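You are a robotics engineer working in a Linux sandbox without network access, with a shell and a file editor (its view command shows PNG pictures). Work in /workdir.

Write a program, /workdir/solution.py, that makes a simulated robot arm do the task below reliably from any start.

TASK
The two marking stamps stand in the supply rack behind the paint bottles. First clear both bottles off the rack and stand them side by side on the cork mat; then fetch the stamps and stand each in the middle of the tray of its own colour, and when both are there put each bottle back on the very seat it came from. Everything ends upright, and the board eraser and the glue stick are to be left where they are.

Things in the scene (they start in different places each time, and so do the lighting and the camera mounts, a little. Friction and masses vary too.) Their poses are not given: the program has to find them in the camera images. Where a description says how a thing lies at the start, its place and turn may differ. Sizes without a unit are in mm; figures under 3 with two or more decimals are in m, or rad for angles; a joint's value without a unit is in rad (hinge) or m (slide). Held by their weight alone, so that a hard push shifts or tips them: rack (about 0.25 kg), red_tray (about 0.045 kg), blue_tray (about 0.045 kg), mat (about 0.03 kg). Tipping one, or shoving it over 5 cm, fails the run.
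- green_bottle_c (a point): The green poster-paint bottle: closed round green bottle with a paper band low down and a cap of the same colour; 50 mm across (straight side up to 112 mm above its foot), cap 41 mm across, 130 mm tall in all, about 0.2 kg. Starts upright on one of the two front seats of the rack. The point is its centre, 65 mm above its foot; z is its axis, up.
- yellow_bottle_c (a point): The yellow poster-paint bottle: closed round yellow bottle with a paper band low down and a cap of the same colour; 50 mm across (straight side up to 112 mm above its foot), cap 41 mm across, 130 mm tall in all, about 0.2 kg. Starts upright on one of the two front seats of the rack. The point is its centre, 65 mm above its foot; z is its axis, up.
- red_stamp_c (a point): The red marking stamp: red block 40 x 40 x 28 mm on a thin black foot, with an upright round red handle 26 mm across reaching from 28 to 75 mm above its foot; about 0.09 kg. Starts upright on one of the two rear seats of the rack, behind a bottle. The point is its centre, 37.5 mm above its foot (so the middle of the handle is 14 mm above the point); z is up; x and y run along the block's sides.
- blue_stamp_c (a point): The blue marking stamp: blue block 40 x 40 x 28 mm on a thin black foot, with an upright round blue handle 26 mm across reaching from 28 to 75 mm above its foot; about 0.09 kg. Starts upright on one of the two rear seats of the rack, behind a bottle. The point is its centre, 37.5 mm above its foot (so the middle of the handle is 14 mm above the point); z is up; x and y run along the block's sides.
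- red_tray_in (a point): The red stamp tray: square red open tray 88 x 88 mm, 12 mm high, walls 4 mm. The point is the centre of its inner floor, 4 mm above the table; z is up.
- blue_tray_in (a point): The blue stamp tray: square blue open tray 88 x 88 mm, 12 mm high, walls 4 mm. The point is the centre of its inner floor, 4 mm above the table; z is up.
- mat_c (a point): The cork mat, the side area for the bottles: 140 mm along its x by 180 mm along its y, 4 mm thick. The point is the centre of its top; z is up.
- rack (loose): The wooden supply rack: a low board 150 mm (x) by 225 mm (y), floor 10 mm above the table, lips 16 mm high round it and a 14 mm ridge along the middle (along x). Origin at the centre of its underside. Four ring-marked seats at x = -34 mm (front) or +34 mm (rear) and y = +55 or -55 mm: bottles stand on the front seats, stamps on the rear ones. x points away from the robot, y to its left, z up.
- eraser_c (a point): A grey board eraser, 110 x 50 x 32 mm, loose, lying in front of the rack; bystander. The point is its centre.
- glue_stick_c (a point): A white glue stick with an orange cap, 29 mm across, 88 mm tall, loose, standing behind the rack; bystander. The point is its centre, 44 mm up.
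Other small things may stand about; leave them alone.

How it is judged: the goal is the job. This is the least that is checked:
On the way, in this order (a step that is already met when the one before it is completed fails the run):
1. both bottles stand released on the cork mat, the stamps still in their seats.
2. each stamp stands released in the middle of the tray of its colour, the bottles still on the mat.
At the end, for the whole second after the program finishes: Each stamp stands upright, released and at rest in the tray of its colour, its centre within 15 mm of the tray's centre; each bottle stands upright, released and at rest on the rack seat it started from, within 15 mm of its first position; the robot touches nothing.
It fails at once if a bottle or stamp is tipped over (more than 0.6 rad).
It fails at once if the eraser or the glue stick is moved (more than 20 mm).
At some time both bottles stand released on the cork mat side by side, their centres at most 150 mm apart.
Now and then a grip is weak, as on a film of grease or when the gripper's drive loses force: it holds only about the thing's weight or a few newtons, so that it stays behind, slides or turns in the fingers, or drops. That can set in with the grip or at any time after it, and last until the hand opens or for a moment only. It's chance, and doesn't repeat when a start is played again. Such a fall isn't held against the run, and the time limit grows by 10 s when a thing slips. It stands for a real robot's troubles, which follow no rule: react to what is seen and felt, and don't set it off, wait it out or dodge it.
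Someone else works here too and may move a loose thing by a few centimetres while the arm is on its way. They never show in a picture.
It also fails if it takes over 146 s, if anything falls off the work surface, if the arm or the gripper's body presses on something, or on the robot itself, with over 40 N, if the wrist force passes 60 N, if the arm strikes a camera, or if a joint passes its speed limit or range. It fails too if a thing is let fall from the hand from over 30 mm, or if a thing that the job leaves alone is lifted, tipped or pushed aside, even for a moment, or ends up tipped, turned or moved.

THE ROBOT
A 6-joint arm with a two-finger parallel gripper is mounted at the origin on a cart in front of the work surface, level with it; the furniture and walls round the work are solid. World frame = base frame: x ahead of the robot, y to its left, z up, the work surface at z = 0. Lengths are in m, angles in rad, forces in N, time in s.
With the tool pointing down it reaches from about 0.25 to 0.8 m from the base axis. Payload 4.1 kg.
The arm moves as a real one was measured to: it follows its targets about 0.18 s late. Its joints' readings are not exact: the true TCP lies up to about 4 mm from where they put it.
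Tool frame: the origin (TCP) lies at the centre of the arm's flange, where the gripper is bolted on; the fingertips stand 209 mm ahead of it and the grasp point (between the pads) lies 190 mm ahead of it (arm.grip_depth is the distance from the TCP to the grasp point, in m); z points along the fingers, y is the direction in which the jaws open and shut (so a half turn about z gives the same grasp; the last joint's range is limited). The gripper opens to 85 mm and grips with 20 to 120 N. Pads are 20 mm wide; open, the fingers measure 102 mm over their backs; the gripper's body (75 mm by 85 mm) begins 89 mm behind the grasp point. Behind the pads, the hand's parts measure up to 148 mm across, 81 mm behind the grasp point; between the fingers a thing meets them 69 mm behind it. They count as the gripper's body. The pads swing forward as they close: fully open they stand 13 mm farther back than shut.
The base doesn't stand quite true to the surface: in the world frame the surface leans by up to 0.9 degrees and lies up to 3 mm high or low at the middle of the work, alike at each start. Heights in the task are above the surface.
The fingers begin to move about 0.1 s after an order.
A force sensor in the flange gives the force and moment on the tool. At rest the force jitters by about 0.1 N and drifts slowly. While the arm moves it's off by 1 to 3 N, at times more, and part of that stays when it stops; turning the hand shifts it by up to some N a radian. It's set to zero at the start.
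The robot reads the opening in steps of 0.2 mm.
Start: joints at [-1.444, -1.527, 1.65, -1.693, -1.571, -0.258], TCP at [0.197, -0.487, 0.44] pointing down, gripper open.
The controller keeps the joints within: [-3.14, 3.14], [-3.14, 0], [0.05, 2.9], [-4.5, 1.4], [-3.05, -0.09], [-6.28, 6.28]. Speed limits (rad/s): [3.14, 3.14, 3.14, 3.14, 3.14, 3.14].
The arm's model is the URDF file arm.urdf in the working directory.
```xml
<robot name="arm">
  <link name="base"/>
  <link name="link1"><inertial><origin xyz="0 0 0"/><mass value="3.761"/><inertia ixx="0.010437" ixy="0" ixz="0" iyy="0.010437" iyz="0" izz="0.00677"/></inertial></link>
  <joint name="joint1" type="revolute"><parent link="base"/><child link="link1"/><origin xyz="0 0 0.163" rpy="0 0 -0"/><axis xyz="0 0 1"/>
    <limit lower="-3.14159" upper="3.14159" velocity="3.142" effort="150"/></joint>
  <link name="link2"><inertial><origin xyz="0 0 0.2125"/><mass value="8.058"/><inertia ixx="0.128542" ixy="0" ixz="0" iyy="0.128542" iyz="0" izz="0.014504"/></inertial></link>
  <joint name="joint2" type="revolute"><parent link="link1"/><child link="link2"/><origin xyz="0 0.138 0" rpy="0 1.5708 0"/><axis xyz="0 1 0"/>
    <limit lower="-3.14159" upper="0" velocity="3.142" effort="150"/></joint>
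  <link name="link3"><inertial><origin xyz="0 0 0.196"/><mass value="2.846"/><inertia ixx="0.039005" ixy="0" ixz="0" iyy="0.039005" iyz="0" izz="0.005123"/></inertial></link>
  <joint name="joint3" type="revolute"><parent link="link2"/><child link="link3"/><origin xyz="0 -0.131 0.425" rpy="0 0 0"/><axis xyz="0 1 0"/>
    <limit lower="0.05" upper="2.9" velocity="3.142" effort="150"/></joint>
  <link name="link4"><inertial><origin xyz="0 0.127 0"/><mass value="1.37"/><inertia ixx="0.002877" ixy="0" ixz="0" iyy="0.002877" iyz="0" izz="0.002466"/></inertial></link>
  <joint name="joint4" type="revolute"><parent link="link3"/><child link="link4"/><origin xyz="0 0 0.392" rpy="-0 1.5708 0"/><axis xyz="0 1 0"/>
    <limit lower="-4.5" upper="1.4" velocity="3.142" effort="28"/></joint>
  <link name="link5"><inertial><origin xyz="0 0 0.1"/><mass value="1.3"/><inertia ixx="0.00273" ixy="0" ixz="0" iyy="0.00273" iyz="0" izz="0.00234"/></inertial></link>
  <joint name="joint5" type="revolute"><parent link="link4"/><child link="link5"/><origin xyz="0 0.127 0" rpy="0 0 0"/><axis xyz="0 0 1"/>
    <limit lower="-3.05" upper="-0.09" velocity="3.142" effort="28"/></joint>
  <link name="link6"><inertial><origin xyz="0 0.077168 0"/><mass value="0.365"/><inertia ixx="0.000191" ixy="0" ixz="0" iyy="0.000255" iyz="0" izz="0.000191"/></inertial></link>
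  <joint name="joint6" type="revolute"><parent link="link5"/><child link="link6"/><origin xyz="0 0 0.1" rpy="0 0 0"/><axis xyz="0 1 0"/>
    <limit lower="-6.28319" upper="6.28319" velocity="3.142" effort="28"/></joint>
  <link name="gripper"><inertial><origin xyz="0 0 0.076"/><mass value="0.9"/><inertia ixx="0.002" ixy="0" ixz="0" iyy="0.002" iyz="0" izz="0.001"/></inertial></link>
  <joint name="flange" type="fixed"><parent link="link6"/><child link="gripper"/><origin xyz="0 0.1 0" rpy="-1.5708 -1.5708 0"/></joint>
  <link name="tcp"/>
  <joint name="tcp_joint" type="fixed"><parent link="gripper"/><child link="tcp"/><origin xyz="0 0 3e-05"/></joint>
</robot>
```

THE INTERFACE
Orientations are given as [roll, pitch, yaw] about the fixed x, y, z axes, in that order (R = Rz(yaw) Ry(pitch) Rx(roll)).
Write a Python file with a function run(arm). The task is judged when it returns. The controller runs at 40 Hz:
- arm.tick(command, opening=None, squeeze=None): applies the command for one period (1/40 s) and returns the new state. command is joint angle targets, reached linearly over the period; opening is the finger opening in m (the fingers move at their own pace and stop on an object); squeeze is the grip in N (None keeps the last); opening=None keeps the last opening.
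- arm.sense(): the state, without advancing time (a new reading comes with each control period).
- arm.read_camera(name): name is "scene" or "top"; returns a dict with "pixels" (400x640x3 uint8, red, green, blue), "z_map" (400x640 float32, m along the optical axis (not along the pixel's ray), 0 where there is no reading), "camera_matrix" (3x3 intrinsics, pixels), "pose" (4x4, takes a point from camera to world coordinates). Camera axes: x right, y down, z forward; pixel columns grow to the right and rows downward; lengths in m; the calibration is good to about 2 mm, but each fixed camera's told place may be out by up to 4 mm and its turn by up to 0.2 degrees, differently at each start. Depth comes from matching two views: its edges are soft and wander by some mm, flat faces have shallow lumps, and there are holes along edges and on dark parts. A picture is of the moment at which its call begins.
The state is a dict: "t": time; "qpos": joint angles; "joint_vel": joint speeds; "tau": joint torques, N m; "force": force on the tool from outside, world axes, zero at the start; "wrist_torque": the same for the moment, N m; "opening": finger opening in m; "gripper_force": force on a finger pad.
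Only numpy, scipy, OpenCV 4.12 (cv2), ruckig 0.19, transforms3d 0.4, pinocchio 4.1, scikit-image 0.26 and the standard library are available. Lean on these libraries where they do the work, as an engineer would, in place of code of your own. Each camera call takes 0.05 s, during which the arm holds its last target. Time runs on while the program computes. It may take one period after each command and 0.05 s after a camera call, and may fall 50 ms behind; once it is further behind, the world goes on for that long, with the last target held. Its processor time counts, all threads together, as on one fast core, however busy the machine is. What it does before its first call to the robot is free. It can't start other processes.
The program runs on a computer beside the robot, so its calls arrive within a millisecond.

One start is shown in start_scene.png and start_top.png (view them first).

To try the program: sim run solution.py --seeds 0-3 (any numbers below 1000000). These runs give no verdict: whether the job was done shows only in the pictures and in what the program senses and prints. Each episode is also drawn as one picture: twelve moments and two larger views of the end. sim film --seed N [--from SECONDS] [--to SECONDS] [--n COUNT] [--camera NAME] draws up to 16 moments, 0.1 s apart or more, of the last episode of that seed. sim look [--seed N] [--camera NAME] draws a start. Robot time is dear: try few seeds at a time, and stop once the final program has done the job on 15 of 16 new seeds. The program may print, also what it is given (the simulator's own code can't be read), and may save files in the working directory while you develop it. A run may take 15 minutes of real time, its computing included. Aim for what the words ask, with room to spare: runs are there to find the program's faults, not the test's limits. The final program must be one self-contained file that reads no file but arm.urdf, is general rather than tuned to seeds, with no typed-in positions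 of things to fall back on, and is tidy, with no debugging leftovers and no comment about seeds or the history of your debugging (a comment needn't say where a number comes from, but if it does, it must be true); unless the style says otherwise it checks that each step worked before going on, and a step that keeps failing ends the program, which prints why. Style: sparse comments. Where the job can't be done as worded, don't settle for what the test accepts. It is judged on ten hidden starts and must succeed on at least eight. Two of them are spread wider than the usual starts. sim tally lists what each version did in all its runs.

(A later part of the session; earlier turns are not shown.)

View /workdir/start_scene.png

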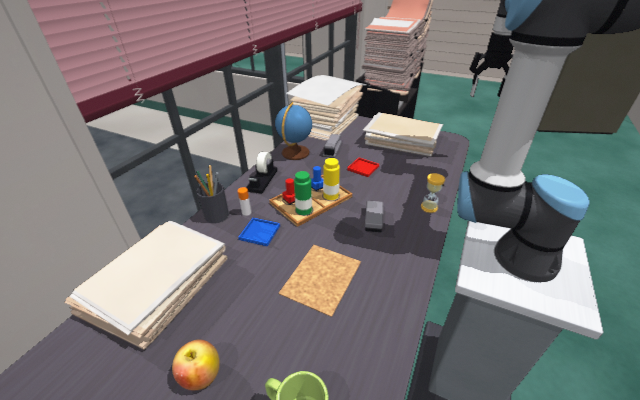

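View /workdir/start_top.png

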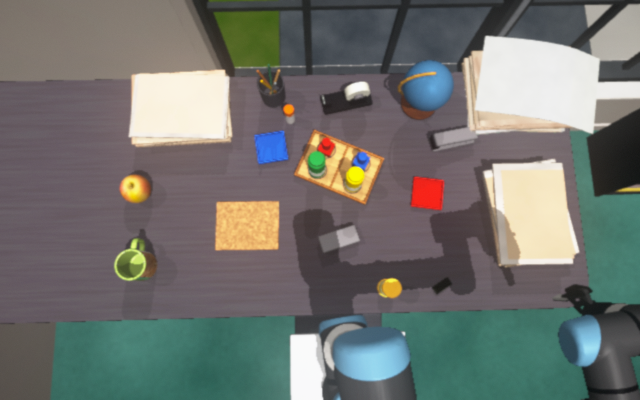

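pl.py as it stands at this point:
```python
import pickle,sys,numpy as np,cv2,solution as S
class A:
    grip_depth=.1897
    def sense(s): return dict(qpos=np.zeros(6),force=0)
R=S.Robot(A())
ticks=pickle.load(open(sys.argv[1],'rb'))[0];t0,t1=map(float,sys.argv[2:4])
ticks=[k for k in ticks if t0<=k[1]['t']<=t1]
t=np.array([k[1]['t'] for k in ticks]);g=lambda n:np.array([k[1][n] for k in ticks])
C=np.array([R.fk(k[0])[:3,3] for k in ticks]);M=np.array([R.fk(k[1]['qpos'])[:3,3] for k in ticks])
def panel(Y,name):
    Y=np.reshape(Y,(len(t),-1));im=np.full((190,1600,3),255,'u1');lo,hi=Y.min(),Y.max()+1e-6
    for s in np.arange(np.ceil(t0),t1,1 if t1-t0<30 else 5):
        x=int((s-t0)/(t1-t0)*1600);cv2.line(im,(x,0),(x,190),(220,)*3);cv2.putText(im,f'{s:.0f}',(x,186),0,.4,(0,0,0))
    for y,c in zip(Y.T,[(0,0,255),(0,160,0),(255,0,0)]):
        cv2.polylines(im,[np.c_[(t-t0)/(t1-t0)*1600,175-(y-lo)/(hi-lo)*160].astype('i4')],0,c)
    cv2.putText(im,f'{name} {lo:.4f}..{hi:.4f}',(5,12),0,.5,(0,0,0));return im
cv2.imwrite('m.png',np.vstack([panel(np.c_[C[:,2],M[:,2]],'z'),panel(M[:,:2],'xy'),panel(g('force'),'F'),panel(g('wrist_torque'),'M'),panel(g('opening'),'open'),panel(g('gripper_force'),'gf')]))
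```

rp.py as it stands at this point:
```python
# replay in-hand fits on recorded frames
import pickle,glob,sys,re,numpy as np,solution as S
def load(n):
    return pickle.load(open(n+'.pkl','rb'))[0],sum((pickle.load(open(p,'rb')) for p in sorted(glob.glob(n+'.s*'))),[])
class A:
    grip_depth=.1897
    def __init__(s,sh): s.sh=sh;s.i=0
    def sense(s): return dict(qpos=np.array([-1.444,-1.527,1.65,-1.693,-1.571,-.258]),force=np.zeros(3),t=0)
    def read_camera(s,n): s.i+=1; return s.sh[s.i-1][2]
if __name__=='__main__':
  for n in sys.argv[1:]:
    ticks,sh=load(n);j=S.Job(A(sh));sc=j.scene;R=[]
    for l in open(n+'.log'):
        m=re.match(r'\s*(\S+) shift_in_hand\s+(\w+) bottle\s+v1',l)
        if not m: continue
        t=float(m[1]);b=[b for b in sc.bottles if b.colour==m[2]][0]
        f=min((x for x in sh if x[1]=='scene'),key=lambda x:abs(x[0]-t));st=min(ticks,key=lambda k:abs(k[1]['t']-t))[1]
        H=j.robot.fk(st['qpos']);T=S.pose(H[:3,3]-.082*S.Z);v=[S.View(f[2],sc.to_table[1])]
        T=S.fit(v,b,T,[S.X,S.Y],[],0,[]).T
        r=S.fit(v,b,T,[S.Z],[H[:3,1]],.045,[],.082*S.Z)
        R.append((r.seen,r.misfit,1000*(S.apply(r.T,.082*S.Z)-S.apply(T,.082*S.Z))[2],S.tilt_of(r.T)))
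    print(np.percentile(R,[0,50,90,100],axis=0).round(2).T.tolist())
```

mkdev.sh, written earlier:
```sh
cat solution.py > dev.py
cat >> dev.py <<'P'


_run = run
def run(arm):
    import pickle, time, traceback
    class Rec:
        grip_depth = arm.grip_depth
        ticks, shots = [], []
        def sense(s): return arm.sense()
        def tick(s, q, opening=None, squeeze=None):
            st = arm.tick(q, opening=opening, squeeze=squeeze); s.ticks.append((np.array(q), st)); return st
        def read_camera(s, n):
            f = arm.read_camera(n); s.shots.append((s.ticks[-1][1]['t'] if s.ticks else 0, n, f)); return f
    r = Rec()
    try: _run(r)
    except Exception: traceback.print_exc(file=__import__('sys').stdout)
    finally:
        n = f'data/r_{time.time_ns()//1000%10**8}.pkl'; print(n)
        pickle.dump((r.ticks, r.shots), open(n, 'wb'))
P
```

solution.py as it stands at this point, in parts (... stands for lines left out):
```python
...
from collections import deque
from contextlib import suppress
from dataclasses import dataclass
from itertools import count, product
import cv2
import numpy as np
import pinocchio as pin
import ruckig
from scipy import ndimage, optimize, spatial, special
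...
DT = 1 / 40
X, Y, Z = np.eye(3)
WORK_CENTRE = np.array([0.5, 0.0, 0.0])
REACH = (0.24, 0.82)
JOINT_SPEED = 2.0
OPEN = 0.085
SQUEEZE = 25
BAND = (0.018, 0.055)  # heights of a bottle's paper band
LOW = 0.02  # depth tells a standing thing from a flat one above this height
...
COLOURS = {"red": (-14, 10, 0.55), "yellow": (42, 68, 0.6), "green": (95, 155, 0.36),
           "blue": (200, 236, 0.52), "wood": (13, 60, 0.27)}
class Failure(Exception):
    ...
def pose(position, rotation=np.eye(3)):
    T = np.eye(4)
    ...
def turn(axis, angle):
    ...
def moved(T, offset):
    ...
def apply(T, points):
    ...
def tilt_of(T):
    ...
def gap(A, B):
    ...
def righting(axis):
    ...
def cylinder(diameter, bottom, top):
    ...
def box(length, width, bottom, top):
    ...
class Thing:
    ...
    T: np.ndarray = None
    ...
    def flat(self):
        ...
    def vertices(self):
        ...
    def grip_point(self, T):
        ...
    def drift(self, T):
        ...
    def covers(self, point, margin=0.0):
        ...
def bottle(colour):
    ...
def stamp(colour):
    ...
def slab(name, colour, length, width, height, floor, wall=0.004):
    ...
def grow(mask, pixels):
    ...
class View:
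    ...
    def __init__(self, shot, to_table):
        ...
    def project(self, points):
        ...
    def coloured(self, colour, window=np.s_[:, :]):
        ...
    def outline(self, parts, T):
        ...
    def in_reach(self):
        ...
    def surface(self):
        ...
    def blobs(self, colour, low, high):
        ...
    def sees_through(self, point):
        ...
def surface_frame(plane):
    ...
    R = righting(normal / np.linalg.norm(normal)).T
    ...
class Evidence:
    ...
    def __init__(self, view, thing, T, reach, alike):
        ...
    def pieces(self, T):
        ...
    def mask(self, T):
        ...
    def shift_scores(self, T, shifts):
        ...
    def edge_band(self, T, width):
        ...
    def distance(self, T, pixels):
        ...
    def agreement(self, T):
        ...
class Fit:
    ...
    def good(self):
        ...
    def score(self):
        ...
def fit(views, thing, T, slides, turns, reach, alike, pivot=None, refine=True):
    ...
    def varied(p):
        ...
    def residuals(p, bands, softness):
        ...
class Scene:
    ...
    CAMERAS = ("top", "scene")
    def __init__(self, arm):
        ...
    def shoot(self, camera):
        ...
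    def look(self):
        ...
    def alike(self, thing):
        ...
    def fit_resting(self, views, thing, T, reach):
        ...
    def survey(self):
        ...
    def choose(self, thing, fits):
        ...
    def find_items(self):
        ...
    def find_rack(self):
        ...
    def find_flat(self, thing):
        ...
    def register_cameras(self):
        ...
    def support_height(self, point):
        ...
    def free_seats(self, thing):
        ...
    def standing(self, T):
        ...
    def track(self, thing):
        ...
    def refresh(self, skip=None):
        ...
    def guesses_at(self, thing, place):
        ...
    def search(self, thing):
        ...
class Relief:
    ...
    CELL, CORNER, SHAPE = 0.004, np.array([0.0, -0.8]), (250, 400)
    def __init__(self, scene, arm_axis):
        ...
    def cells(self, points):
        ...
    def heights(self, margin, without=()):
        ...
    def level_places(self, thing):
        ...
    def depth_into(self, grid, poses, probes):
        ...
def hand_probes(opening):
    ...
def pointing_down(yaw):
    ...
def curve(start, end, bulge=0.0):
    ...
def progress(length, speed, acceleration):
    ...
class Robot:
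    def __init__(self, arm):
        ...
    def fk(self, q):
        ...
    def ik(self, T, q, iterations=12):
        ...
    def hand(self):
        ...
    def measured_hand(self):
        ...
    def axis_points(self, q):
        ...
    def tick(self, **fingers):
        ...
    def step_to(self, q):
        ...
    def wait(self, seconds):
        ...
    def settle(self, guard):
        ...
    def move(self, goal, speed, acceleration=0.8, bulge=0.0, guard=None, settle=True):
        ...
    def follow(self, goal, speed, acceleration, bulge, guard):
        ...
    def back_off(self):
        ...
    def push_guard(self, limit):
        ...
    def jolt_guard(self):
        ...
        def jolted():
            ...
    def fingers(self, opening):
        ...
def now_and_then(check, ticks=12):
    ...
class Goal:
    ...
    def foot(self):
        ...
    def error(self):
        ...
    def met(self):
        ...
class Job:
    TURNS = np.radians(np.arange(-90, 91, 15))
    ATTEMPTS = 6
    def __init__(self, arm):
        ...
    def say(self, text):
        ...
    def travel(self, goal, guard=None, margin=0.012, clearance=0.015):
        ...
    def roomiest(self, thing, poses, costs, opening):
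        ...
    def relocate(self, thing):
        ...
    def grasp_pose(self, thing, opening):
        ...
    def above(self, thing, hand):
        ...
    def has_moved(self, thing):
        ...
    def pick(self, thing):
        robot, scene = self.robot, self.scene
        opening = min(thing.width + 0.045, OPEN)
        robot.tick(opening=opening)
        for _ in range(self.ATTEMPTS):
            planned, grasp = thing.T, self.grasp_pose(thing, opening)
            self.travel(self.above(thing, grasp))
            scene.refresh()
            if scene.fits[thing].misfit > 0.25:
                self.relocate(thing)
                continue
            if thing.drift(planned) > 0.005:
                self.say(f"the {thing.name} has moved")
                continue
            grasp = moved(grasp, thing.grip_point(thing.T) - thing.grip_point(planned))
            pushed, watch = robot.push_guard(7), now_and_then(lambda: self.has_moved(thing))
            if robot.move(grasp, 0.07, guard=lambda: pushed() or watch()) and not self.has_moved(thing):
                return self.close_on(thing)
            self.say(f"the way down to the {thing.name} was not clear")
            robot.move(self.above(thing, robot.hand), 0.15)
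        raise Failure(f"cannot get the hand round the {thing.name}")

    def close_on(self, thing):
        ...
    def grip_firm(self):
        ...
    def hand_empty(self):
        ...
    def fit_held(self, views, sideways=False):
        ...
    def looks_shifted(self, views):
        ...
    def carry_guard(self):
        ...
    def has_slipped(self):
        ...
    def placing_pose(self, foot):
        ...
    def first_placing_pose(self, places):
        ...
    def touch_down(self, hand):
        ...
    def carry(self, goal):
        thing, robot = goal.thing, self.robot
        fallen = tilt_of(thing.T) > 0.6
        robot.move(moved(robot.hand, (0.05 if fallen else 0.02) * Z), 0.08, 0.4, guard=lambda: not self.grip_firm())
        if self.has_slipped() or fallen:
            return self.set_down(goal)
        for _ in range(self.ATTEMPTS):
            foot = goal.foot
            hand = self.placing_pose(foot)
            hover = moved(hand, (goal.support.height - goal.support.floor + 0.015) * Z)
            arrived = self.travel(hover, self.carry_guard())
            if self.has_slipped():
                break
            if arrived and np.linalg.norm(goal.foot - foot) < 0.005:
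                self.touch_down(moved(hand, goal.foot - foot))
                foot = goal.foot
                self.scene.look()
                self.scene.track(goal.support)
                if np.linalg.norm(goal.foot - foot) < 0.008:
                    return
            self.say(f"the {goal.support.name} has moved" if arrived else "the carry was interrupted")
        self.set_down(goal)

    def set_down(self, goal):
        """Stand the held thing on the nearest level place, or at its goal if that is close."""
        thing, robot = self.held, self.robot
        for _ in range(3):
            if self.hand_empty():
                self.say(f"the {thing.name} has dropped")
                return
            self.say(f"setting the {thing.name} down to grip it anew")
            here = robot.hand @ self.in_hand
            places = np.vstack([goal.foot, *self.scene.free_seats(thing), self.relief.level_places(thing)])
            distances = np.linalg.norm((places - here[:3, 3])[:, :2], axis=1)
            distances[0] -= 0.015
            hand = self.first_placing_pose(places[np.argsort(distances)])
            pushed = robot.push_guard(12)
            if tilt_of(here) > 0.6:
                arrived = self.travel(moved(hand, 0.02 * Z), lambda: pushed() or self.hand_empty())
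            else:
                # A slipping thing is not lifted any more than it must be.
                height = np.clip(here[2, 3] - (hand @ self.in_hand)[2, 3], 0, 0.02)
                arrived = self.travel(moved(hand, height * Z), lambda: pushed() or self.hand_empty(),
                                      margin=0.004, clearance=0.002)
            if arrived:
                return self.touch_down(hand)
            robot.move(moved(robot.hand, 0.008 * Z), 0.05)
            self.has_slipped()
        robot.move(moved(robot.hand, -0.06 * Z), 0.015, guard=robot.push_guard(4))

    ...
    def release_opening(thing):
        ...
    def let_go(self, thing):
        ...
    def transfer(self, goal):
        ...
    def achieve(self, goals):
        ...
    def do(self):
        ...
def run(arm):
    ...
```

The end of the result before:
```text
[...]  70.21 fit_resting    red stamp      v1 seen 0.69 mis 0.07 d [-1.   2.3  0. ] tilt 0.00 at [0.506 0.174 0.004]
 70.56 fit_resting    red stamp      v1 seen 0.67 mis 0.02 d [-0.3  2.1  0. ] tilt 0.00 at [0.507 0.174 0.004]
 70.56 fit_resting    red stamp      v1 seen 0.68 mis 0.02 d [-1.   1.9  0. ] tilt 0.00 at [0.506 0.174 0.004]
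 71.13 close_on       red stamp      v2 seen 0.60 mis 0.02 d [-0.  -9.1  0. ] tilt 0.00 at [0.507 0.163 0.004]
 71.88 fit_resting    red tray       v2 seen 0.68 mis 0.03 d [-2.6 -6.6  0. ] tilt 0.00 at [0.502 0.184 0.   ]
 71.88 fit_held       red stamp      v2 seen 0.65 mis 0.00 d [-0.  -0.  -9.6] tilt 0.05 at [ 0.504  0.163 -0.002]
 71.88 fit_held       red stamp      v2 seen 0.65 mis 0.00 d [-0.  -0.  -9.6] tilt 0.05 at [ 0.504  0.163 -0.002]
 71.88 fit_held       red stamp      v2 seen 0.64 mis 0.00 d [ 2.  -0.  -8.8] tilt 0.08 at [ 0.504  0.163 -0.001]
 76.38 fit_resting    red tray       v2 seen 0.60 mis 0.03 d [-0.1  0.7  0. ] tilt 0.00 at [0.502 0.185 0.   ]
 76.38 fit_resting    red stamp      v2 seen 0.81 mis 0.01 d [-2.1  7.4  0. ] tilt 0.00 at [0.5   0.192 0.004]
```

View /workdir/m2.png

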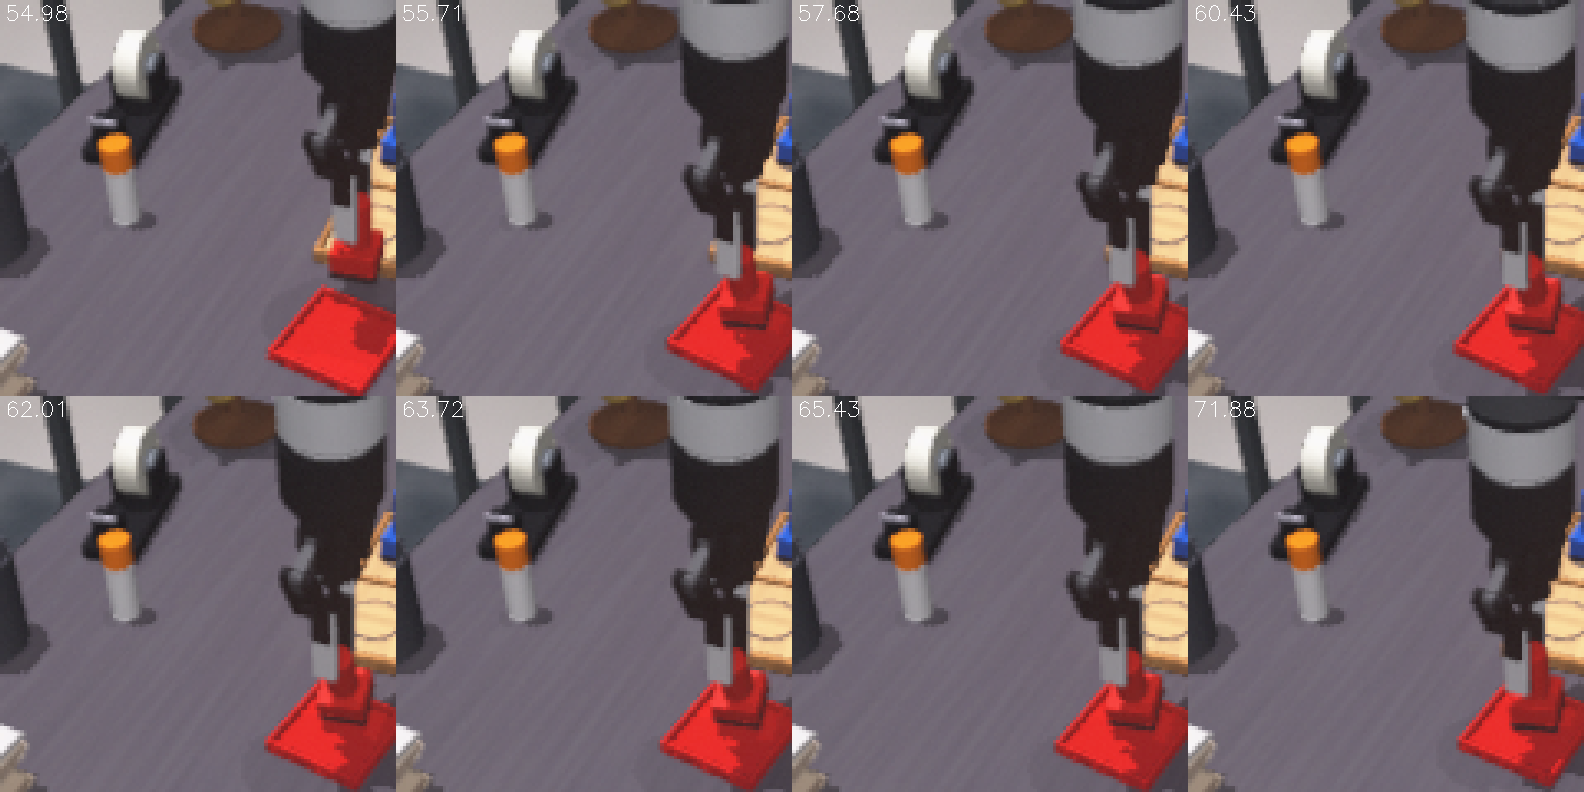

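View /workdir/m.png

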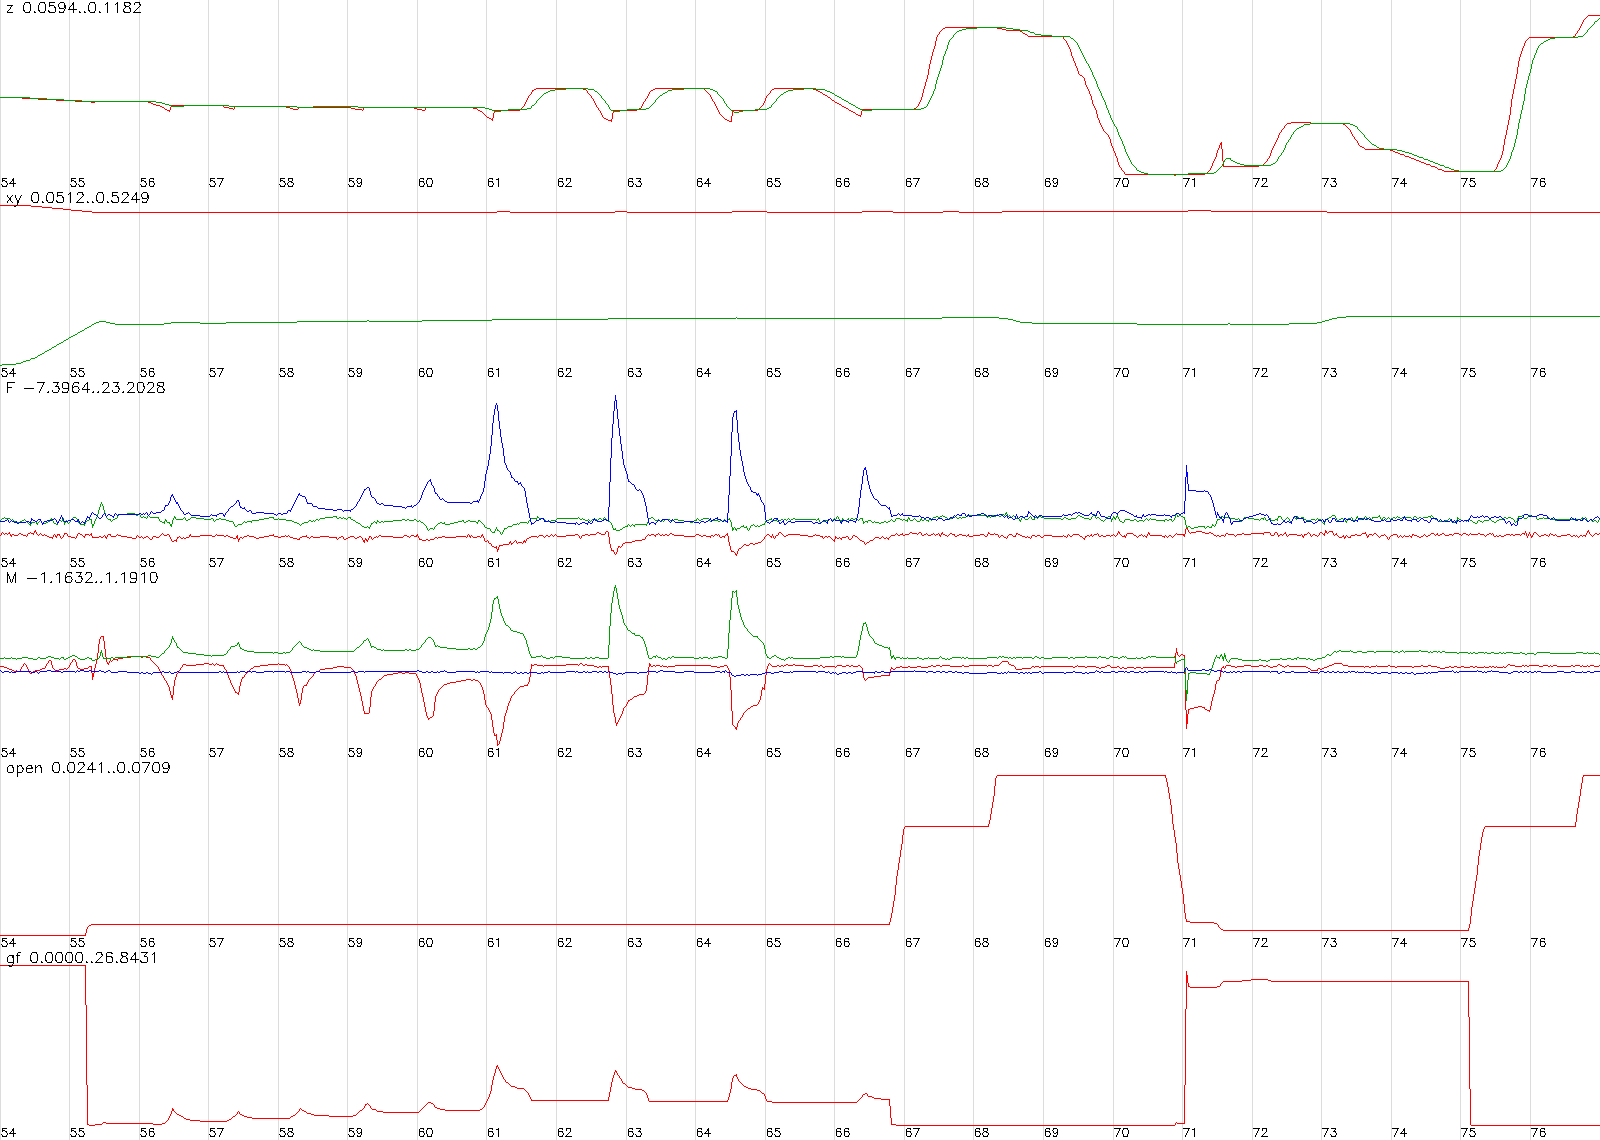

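```bash
cd /workdir; python - <<'E'
s=open('solution.py').read()
s=s.replace('''        for _ in range(self.ATTEMPTS):
            foot = goal.foot''','''        for _ in range(3):
            foot = goal.foot''').replace('''        for _ in range(3):
            if self.hand_empty''','''        for _ in range(2):
            if self.hand_empty''')
open('solution.py','w').write(s)
E
rm data/r_*.s0[6-9]* data/r_*.s[1-9]* 2>/dev/null; sh mkdev.sh; sim run dev.py --seeds 10-17 | grep -v "drawn"
```

```text
seed 10: ran (86.65 s, 3.48 s of it while the program computed)
  peaks (forces smoothed over 0.04 s; joint_speed as a share of its limit): {'wrist_N': 10.05, 'joint_speed': 0.54}
  printed:
     15.3 s: the green bottle stands on the mat, 3 mm from its mark
     29.6 s: the yellow bottle stands on the mat, 5 mm from its mark
     42.4 s: the red stamp stands on the red tray, 2 mm from its mark
     57.0 s: the blue stamp stands on the blue tray, 1 mm from its mark
     71.0 s: the yellow bottle stands on the rack, 3 mm from its mark
     85.0 s: the green bottle stands on the rack, 4 mm from its mark
     85.0 s: done
    data/r_73220011
seed 11: ran (84.96 s, 3.93 s of it while the program computed)
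  peaks (forces smoothed over 0.04 s; joint_speed as a share of its limit): {'wrist_N': 11.23, 'joint_speed': 0.5}
  printed:
     15.5 s: the yellow bottle stands on the mat, 1 mm from its mark
     30.1 s: the green bottle stands on the mat, 1 mm from its mark
     42.0 s: the blue stamp stands on the blue tray, 2 mm from its mark
     54.4 s: the red stamp stands on the red tray, 1 mm from its mark
     68.2 s: the green bottle stands on the rack, 2 mm from its mark
     82.7 s: the yellow bottle stands on the rack, 1 mm from its mark
     82.7 s: done
    data/r_87159151
seed 12: ran (84.31 s, 3.58 s of it while the program computed)
  peaks (forces smoothed over 0.04 s; joint_speed as a share of its limit): {'wrist_N': 9.81, 'joint_speed': 0.51}
  printed:
      9.0 s: the carry was interrupted
     10.7 s: the carry was interrupted
     16.0 s: the green bottle stands on the mat, 3 mm from its mark
     29.7 s: the yellow bottle stands on the mat, 0 mm from its mark
     41.3 s: the blue stamp stands on the blue tray, 2 mm from its mark
     54.9 s: the red stamp stands on the red tray, 1 mm from its mark
     69.0 s: the yellow bottle stands on the rack, 3 mm from its mark
     82.5 s: the green bottle stands on the rack, 4 mm from its mark
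     82.5 s: done
    data/r_67513087
seed 13: ran (81.81 s, 3.61 s of it while the program computed)
  peaks (forces smoothed over 0.04 s; joint_speed as a share of its limit): {'wrist_N': 12.0, 'joint_speed': 0.5}; upsets: ['mat was moved 32 mm at 3.1 s']
  printed:
     14.6 s: the yellow bottle stands on the mat, 1 mm from its mark
     28.2 s: the green bottle stands on the mat, 4 mm from its mark
     40.2 s: the red stamp stands on the red tray, 2 mm from its mark
     53.5 s: the blue stamp stands on the blue tray, 3 mm from its mark
     66.8 s: the green bottle stands on the rack, 2 mm from its mark
     79.9 s: the yellow bottle stands on the rack, 0 mm from its mark
     79.9 s: done
    data/r_90068281
seed 14: ran (90.8 s, 3.65 s of it while the program computed)
  peaks (forces smoothed over 0.04 s; joint_speed as a share of its limit): {'wrist_N': 10.19, 'joint_speed': 0.54}
  printed:
     15.6 s: the green bottle stands on the mat, 5 mm from its mark
     30.5 s: the yellow bottle stands on the mat, 2 mm from its mark
     44.3 s: the red stamp stands on the red tray, 2 mm from its mark
     58.4 s: the blue stamp stands on the blue tray, 0 mm from its mark
     73.9 s: the yellow bottle stands on the rack, 3 mm from its mark
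     88.7 s: the green bottle stands on the rack, 6 mm from its mark
     88.7 s: done
    data/r_96842290
seed 15: ran (94.11 s, 3.71 s of it while the program computed)
  peaks (forces smoothed over 0.04 s; joint_speed as a share of its limit): {'wrist_N': 13.38, 'joint_speed': 0.53}
  printed:
     16.1 s: the yellow bottle stands on the mat, 3 mm from its mark
     31.4 s: the green bottle stands on the mat, 5 mm from its mark
     36.8 s: setting the blue stamp down to grip it anew
     50.9 s: the blue stamp stands on the blue tray, 6 mm from its mark
     63.5 s: the red stamp stands on the red tray, 2 mm from its mark
     77.9 s: the green bottle stands on the rack, 4 mm from its mark
     92.4 s: the yellow bottle stands on the rack, 3 mm from its mark
     92.4 s: done
    data/r_12401394
seed 16: ran (93.2 s, 3.32 s of it while the program computed)
  peaks (forces smoothed over 0.04 s; joint_speed as a share of its limit): {'wrist_N': 13.72, 'joint_speed': 0.46}; upsets: ['mat was moved 20 mm at 8.4 s']
  printed:
     12.4 s: the mat has moved
     17.0 s: the yellow bottle stands on the mat, 1 mm from its mark
     32.0 s: the green bottle stands on the mat, 4 mm from its mark
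     47.4 s: the red stamp stands on the red tray, 2 mm from its mark
     61.4 s: the blue stamp stands on the blue tray, 3 mm from its mark
     77.1 s: the green bottle stands on the rack, 2 mm from its mark
     91.5 s: the yellow bottle stands on the rack, 1 mm from its mark
     91.5 s: done
    data/r_5288233
seed 17: ran (84.45 s, 3.25 s of it while the program computed)
  peaks (forces smoothed over 0.04 s; joint_speed as a share of its limit): {'wrist_N': 16.19, 'joint_speed': 0.45}
  printed:
     14.8 s: the yellow bottle stands on the mat, 2 mm from its mark
     28.8 s: the green bottle stands on the mat, 4 mm from its mark
     42.1 s: the blue stamp stands on the blue tray, 4 mm from its mark
     55.6 s: the red stamp stands on the red tray, 1 mm from its mark
     69.2 s: the green bottle stands on the rack, 3 mm from its mark
     82.8 s: the yellow bottle stands on the rack, 0 mm from its mark
     82.8 s: done
    data/r_70571955
8 run
```

```bash
cd /workdir; awk '$1>33 && $1<52' data/r_12401394.log | grep "blue stamp"; echo; awk '$1>6 && $1<13' data/r_67513087.log | grep fit_held; python pl.py data/r_67513087.pkl 5 16; mv m.png m2.png;  python pl.py data/r_12401394.pkl 34 44; python - <<'E'
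import re,glob,numpy as np,pickle
for n in '73220011 87159151 67513087 90068281 96842290 12401394 5288233 70571955'.split():
    R=[]
    for l in open(f'data/r_{n}.log'):
        m=re.search(r'fit_held .*(bottle|stamp).*seen (\S+) mis (\S+) d \[(.*?)\] tilt (\S+)',l)
        if m: R.append((float(m[2]),float(m[3]),float(m[4].split()[2]),float(m[5])))
    T=pickle.load(open(f'data/r_{n}.pkl','rb'))[0];gf=np.array([k[1]['gripper_force'] for k in T])
    print(n,np.min(R,0),np.max(R,0),((gf>0.1)&(gf<20)).sum())
E
```

View /workdir/m.png

View /workdir/m2.png

```text
 34.15 fit_resting    blue stamp     v2 seen 0.72 mis 0.02 d [ 0.9 -0.6  0. ] tilt 0.00 at [ 0.499 -0.017  0.01 ]
 34.63 fit_resting    blue stamp     v1 seen 0.73 mis 0.01 d [-0.2  0.8  0. ] tilt 0.00 at [ 0.499 -0.016  0.01 ]
 34.98 fit_resting    blue stamp     v1 seen 0.67 mis 0.01 d [-0.2 -0.7  0. ] tilt 0.00 at [ 0.499 -0.017  0.01 ]
 35.33 fit_resting    blue stamp     v1 seen 0.63 mis 0.00 d [-0.2 -0.3  0. ] tilt 0.00 at [ 0.499 -0.017  0.01 ]
 35.68 fit_resting    blue stamp     v1 seen 0.61 mis 0.01 d [-1.   0.1  0. ] tilt 0.00 at [ 0.498 -0.017  0.01 ]
 35.68 fit_resting    blue stamp     v1 seen 0.58 mis 0.01 d [ 0.7 -1.1  0. ] tilt 0.00 at [ 0.5   -0.018  0.01 ]
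 36.28 close_on       blue stamp     v2 seen 0.47 mis 0.03 d [-0.  -0.1 -0. ] tilt 0.00 at [ 0.499 -0.017  0.01 ]
 36.78 fit_held       blue stamp     v2 seen 0.50 mis 0.01 d [ 0.  -0.  -3.8] tilt 0.01 at [ 0.499 -0.017  0.006]
 40.37 fit_resting    blue stamp     v2 seen 0.72 mis 0.01 d [0.8 0.4 0. ] tilt 0.00 at [ 0.501 -0.016  0.01 ]
 40.92 fit_resting    blue stamp     v2 seen 0.73 mis 0.01 d [0.2 0.  0. ] tilt 0.00 at [ 0.501 -0.016  0.01 ]
 41.39 fit_resting    blue stamp     v1 seen 0.73 mis 0.02 d [-0.2  0.9  0. ] tilt 0.00 at [ 0.501 -0.015  0.01 ]
 41.74 fit_resting    blue stamp     v1 seen 0.71 mis 0.00 d [ 0.3 -0.5  0. ] tilt 0.00 at [ 0.501 -0.016  0.01 ]
 42.09 fit_resting    blue stamp     v1 seen 0.63 mis 0.01 d [ 0.6 -1.3  0. ] tilt 0.00 at [ 0.502 -0.017  0.01 ]
 42.44 fit_resting    blue stamp     v1 seen 0.57 mis 0.02 d [ 0.4 -0.8  0. ] tilt 0.00 at [ 0.501 -0.016  0.01 ]
 42.44 fit_resting    blue stamp     v1 seen 0.57 mis 0.02 d [ 0.4 -1.4  0. ] tilt 0.00 at [ 0.501 -0.017  0.01 ]
 43.04 close_on       blue stamp     v2 seen 0.51 mis 0.01 d [0. 0. 0.] tilt 0.00 at [ 0.501 -0.016  0.01 ]
 43.99 fit_held       blue stamp     v2 seen 0.55 mis 0.02 d [ 0.  -0.   0.6] tilt 0.03 at [ 0.499 -0.016  0.03 ]
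 44.47 fit_held       blue stamp     v1 seen 0.56 mis 0.01 d [ 0.  -0.   1.1] tilt 0.03 at [ 0.499 -0.016  0.032]
 44.82 fit_held       blue stamp     v1 seen 0.54 mis 0.02 d [-0.   0.  -0.1] tilt 0.01 at [ 0.499 -0.021  0.031]
 45.17 fit_held       blue stamp     v1 seen 0.53 mis 0.06 d [-0.   0.  -0.3] tilt 0.01 at [ 0.491 -0.052  0.031]
 45.52 fit_held       blue stamp     v1 seen 0.53 mis 0.06 d [-0.   0.  -0.7] tilt 0.01 at [ 0.479 -0.092  0.03 ]
 45.87 fit_held       blue stamp     v1 seen 0.55 mis 0.05 d [-0.   0.  -0.4] tilt 0.02 at [ 0.466 -0.132  0.031]
 46.22 fit_held       blue stamp     v1 seen 0.53 mis 0.04 d [-0.  0. -0.] tilt 0.01 at [ 0.455 -0.173  0.031]
 46.57 fit_held       blue stamp     v1 seen 0.52 mis 0.02 d [-0.   0.  -0.7] tilt 0.03 at [ 0.442 -0.212  0.03 ]
 46.92 fit_held       blue stamp     v1 seen 0.53 mis 0.04 d [-0.   0.  -1.1] tilt 0.01 at [ 0.437 -0.233  0.03 ]
 47.27 fit_held       blue stamp     v1 seen 0.53 mis 0.06 d [-0.   0.  -0.2] tilt 0.02 at [ 0.436 -0.235  0.028]
 47.49 fit_held       blue stamp     v2 seen 0.52 mis 0.03 d [-0.   0.  -0.8] tilt 0.01 at [ 0.436 -0.235  0.026]
 50.85 fit_resting    blue stamp     v2 seen 0.75 mis 0.05 d [-1.3  6.  -0. ] tilt 0.00 at [ 0.436 -0.229  0.004]

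  6.70 fit_held       green bottle   v2 seen 0.23 mis 0.01 d [ 0.  -0.   0.3] tilt 0.00 at [0.546 0.045 0.03 ]
  7.24 fit_held       green bottle   v1 seen 0.22 mis 0.02 d [ 0.  -0.   0.4] tilt 0.01 at [0.545 0.045 0.031]
  7.59 fit_held       green bottle   v1 seen 0.24 mis 0.01 d [-0.   0.  -0.4] tilt 0.02 at [0.547 0.041 0.03 ]
  7.94 fit_held       green bottle   v1 seen 0.27 mis 0.00 d [-0.   0.  -0.4] tilt 0.02 at [0.548 0.013 0.03 ]
  8.29 fit_held       green bottle   v1 seen 0.30 mis 0.03 d [-0.   0.  -0.2] tilt 0.00 at [ 0.547 -0.021  0.031]
  8.64 fit_held       green bottle   v1 seen 0.15 mis 0.56 d [ 0.  -0.  51.7] tilt 0.09 at [ 0.542 -0.06   0.083]
  9.02 fit_held       green bottle   v2 seen 0.28 mis 0.17 d [ 0.  -0.   9.3] tilt 0.07 at [ 0.543 -0.06   0.04 ]
  9.57 fit_held       green bottle   v1 seen 0.28 mis 0.18 d [ 0.  -0.   6.9] tilt 0.03 at [ 0.545 -0.056  0.038]
  9.93 fit_held       green bottle   v1 seen 0.31 mis 0.20 d [ 0.  -0.   3.6] tilt 0.01 at [ 0.547 -0.07   0.033]
 10.28 fit_held       green bottle   v1 seen 0.28 mis 0.26 d [ 0.  -0.   1.6] tilt 0.05 at [ 0.545 -0.104  0.029]
 10.65 fit_held       green bottle   v2 seen 0.30 mis 0.15 d [ 0.  -0.   1.4] tilt 0.17 at [ 0.538 -0.113  0.029]
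 11.22 fit_held       green bottle   v1 seen 0.30 mis 0.18 d [ 0.  -0.   1.7] tilt 0.00 at [ 0.548 -0.102  0.028]
 11.57 fit_held       green bottle   v1 seen 0.21 mis 0.13 d [ 0.1 -0.  55.2] tilt 0.05 at [ 0.545 -0.12   0.081]
 11.92 fit_held       green bottle   v1 seen 0.21 mis 0.13 d [ 0. -0. 48.] tilt 0.12 at [ 0.542 -0.156  0.072]
 12.27 fit_held       green bottle   v1 seen 0.42 mis 0.01 d [ 0.  -0.   1.1] tilt 0.01 at [ 0.55  -0.181  0.021]
 12.62 fit_held       green bottle   v1 seen 0.48 mis 0.02 d [ 0.  -0.   1.5] tilt 0.01 at [ 0.549 -0.199  0.02 ]
 12.72 fit_held       green bottle   v2 seen 0.48 mis 0.02 d [ 0.  -0.   1.4] tilt 0.01 at [ 0.549 -0.2    0.02 ]
73220011 [ 0.41  0.   -2.6   0.  ] [0.87 0.17 6.5  0.06] 9
87159151 [ 0.5  0.  -2.1  0. ] [0.86 0.04 3.5  0.03] 8
67513087 [ 0.15  0.   -3.1   0.  ] [ 0.86  0.56 55.2   0.17] 7
90068281 [ 0.52  0.   -4.9   0.  ] [0.88 0.06 1.9  0.05] 7
96842290 [ 0.4  0.  -4.7  0. ] [0.79 0.1  4.6  0.11] 12
12401394 [ 0.46  0.   -3.8   0.  ] [0.86 0.06 3.   0.05] 103
5288233 [ 0.39  0.   -3.5   0.  ] [0.85 0.04 2.8  0.06] 7
70571955 [ 0.5  0.  -4.2  0. ] [0.89 0.1  3.8  0.1 ] 9
```

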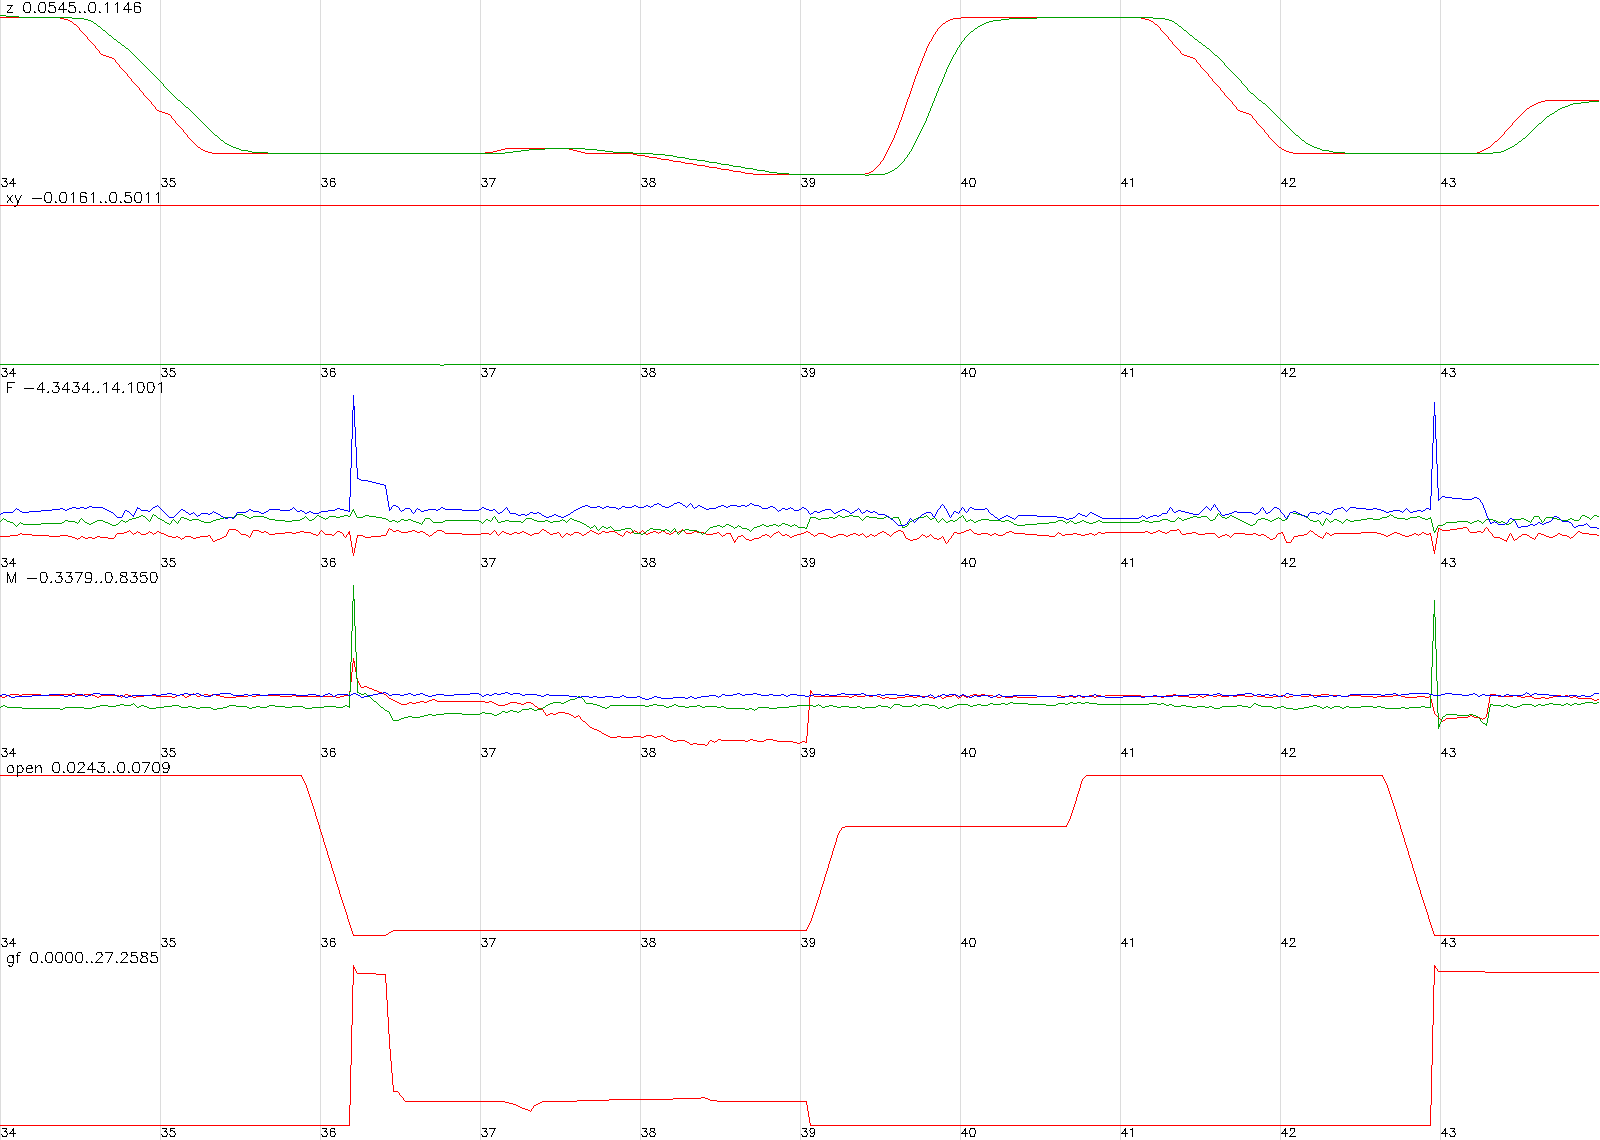

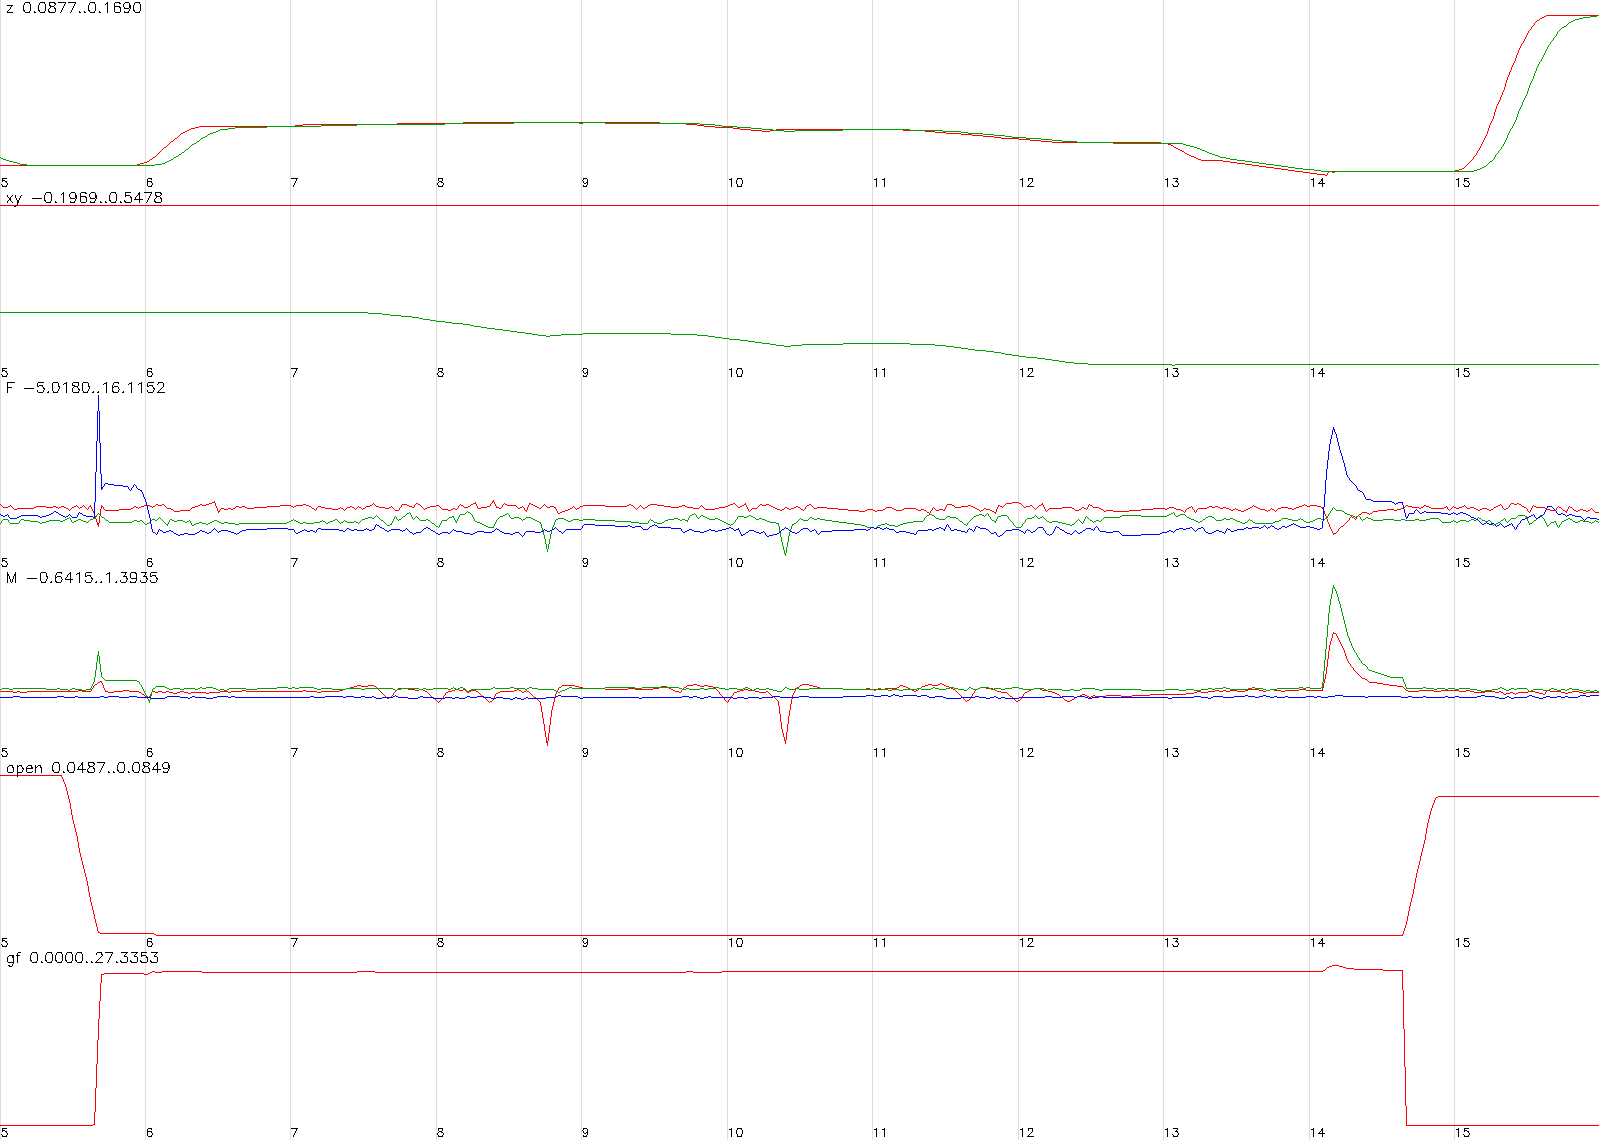

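```bash
cd /workdir; python - <<'E'
from rp import *
import cv2
t,sh=load('data/r_67513087');j=S.Job(A(sh));sc=j.scene;b=sc.bottles[0];rows=[]
for k in (7.24,8.64,9.57,10.28,11.57):
    f=min((x for x in sh if x[1]=='scene'),key=lambda x:abs(x[0]-k));H=j.robot.fk(min(t,key=lambda q:abs(q[1]['t']-k))[1]['qpos'])
    v=S.View(f[2],sc.to_table[1]);T=S.pose(H[:3,3]-[0,.003,.082]);e=S.Evidence(v,b,T,.02,[])
    a=f[2]['pixels'][e.window][...,::-1];g=np.dstack([(e.sign+1)*100]*3).astype('u1');g[e.mask(T),2]=255
    rows.append(np.vstack([cv2.resize(x,(320,480),interpolation=0) for x in (a,g)]))
cv2.imwrite('m.png',np.hstack(rows))
E
```

View /workdir/m.png

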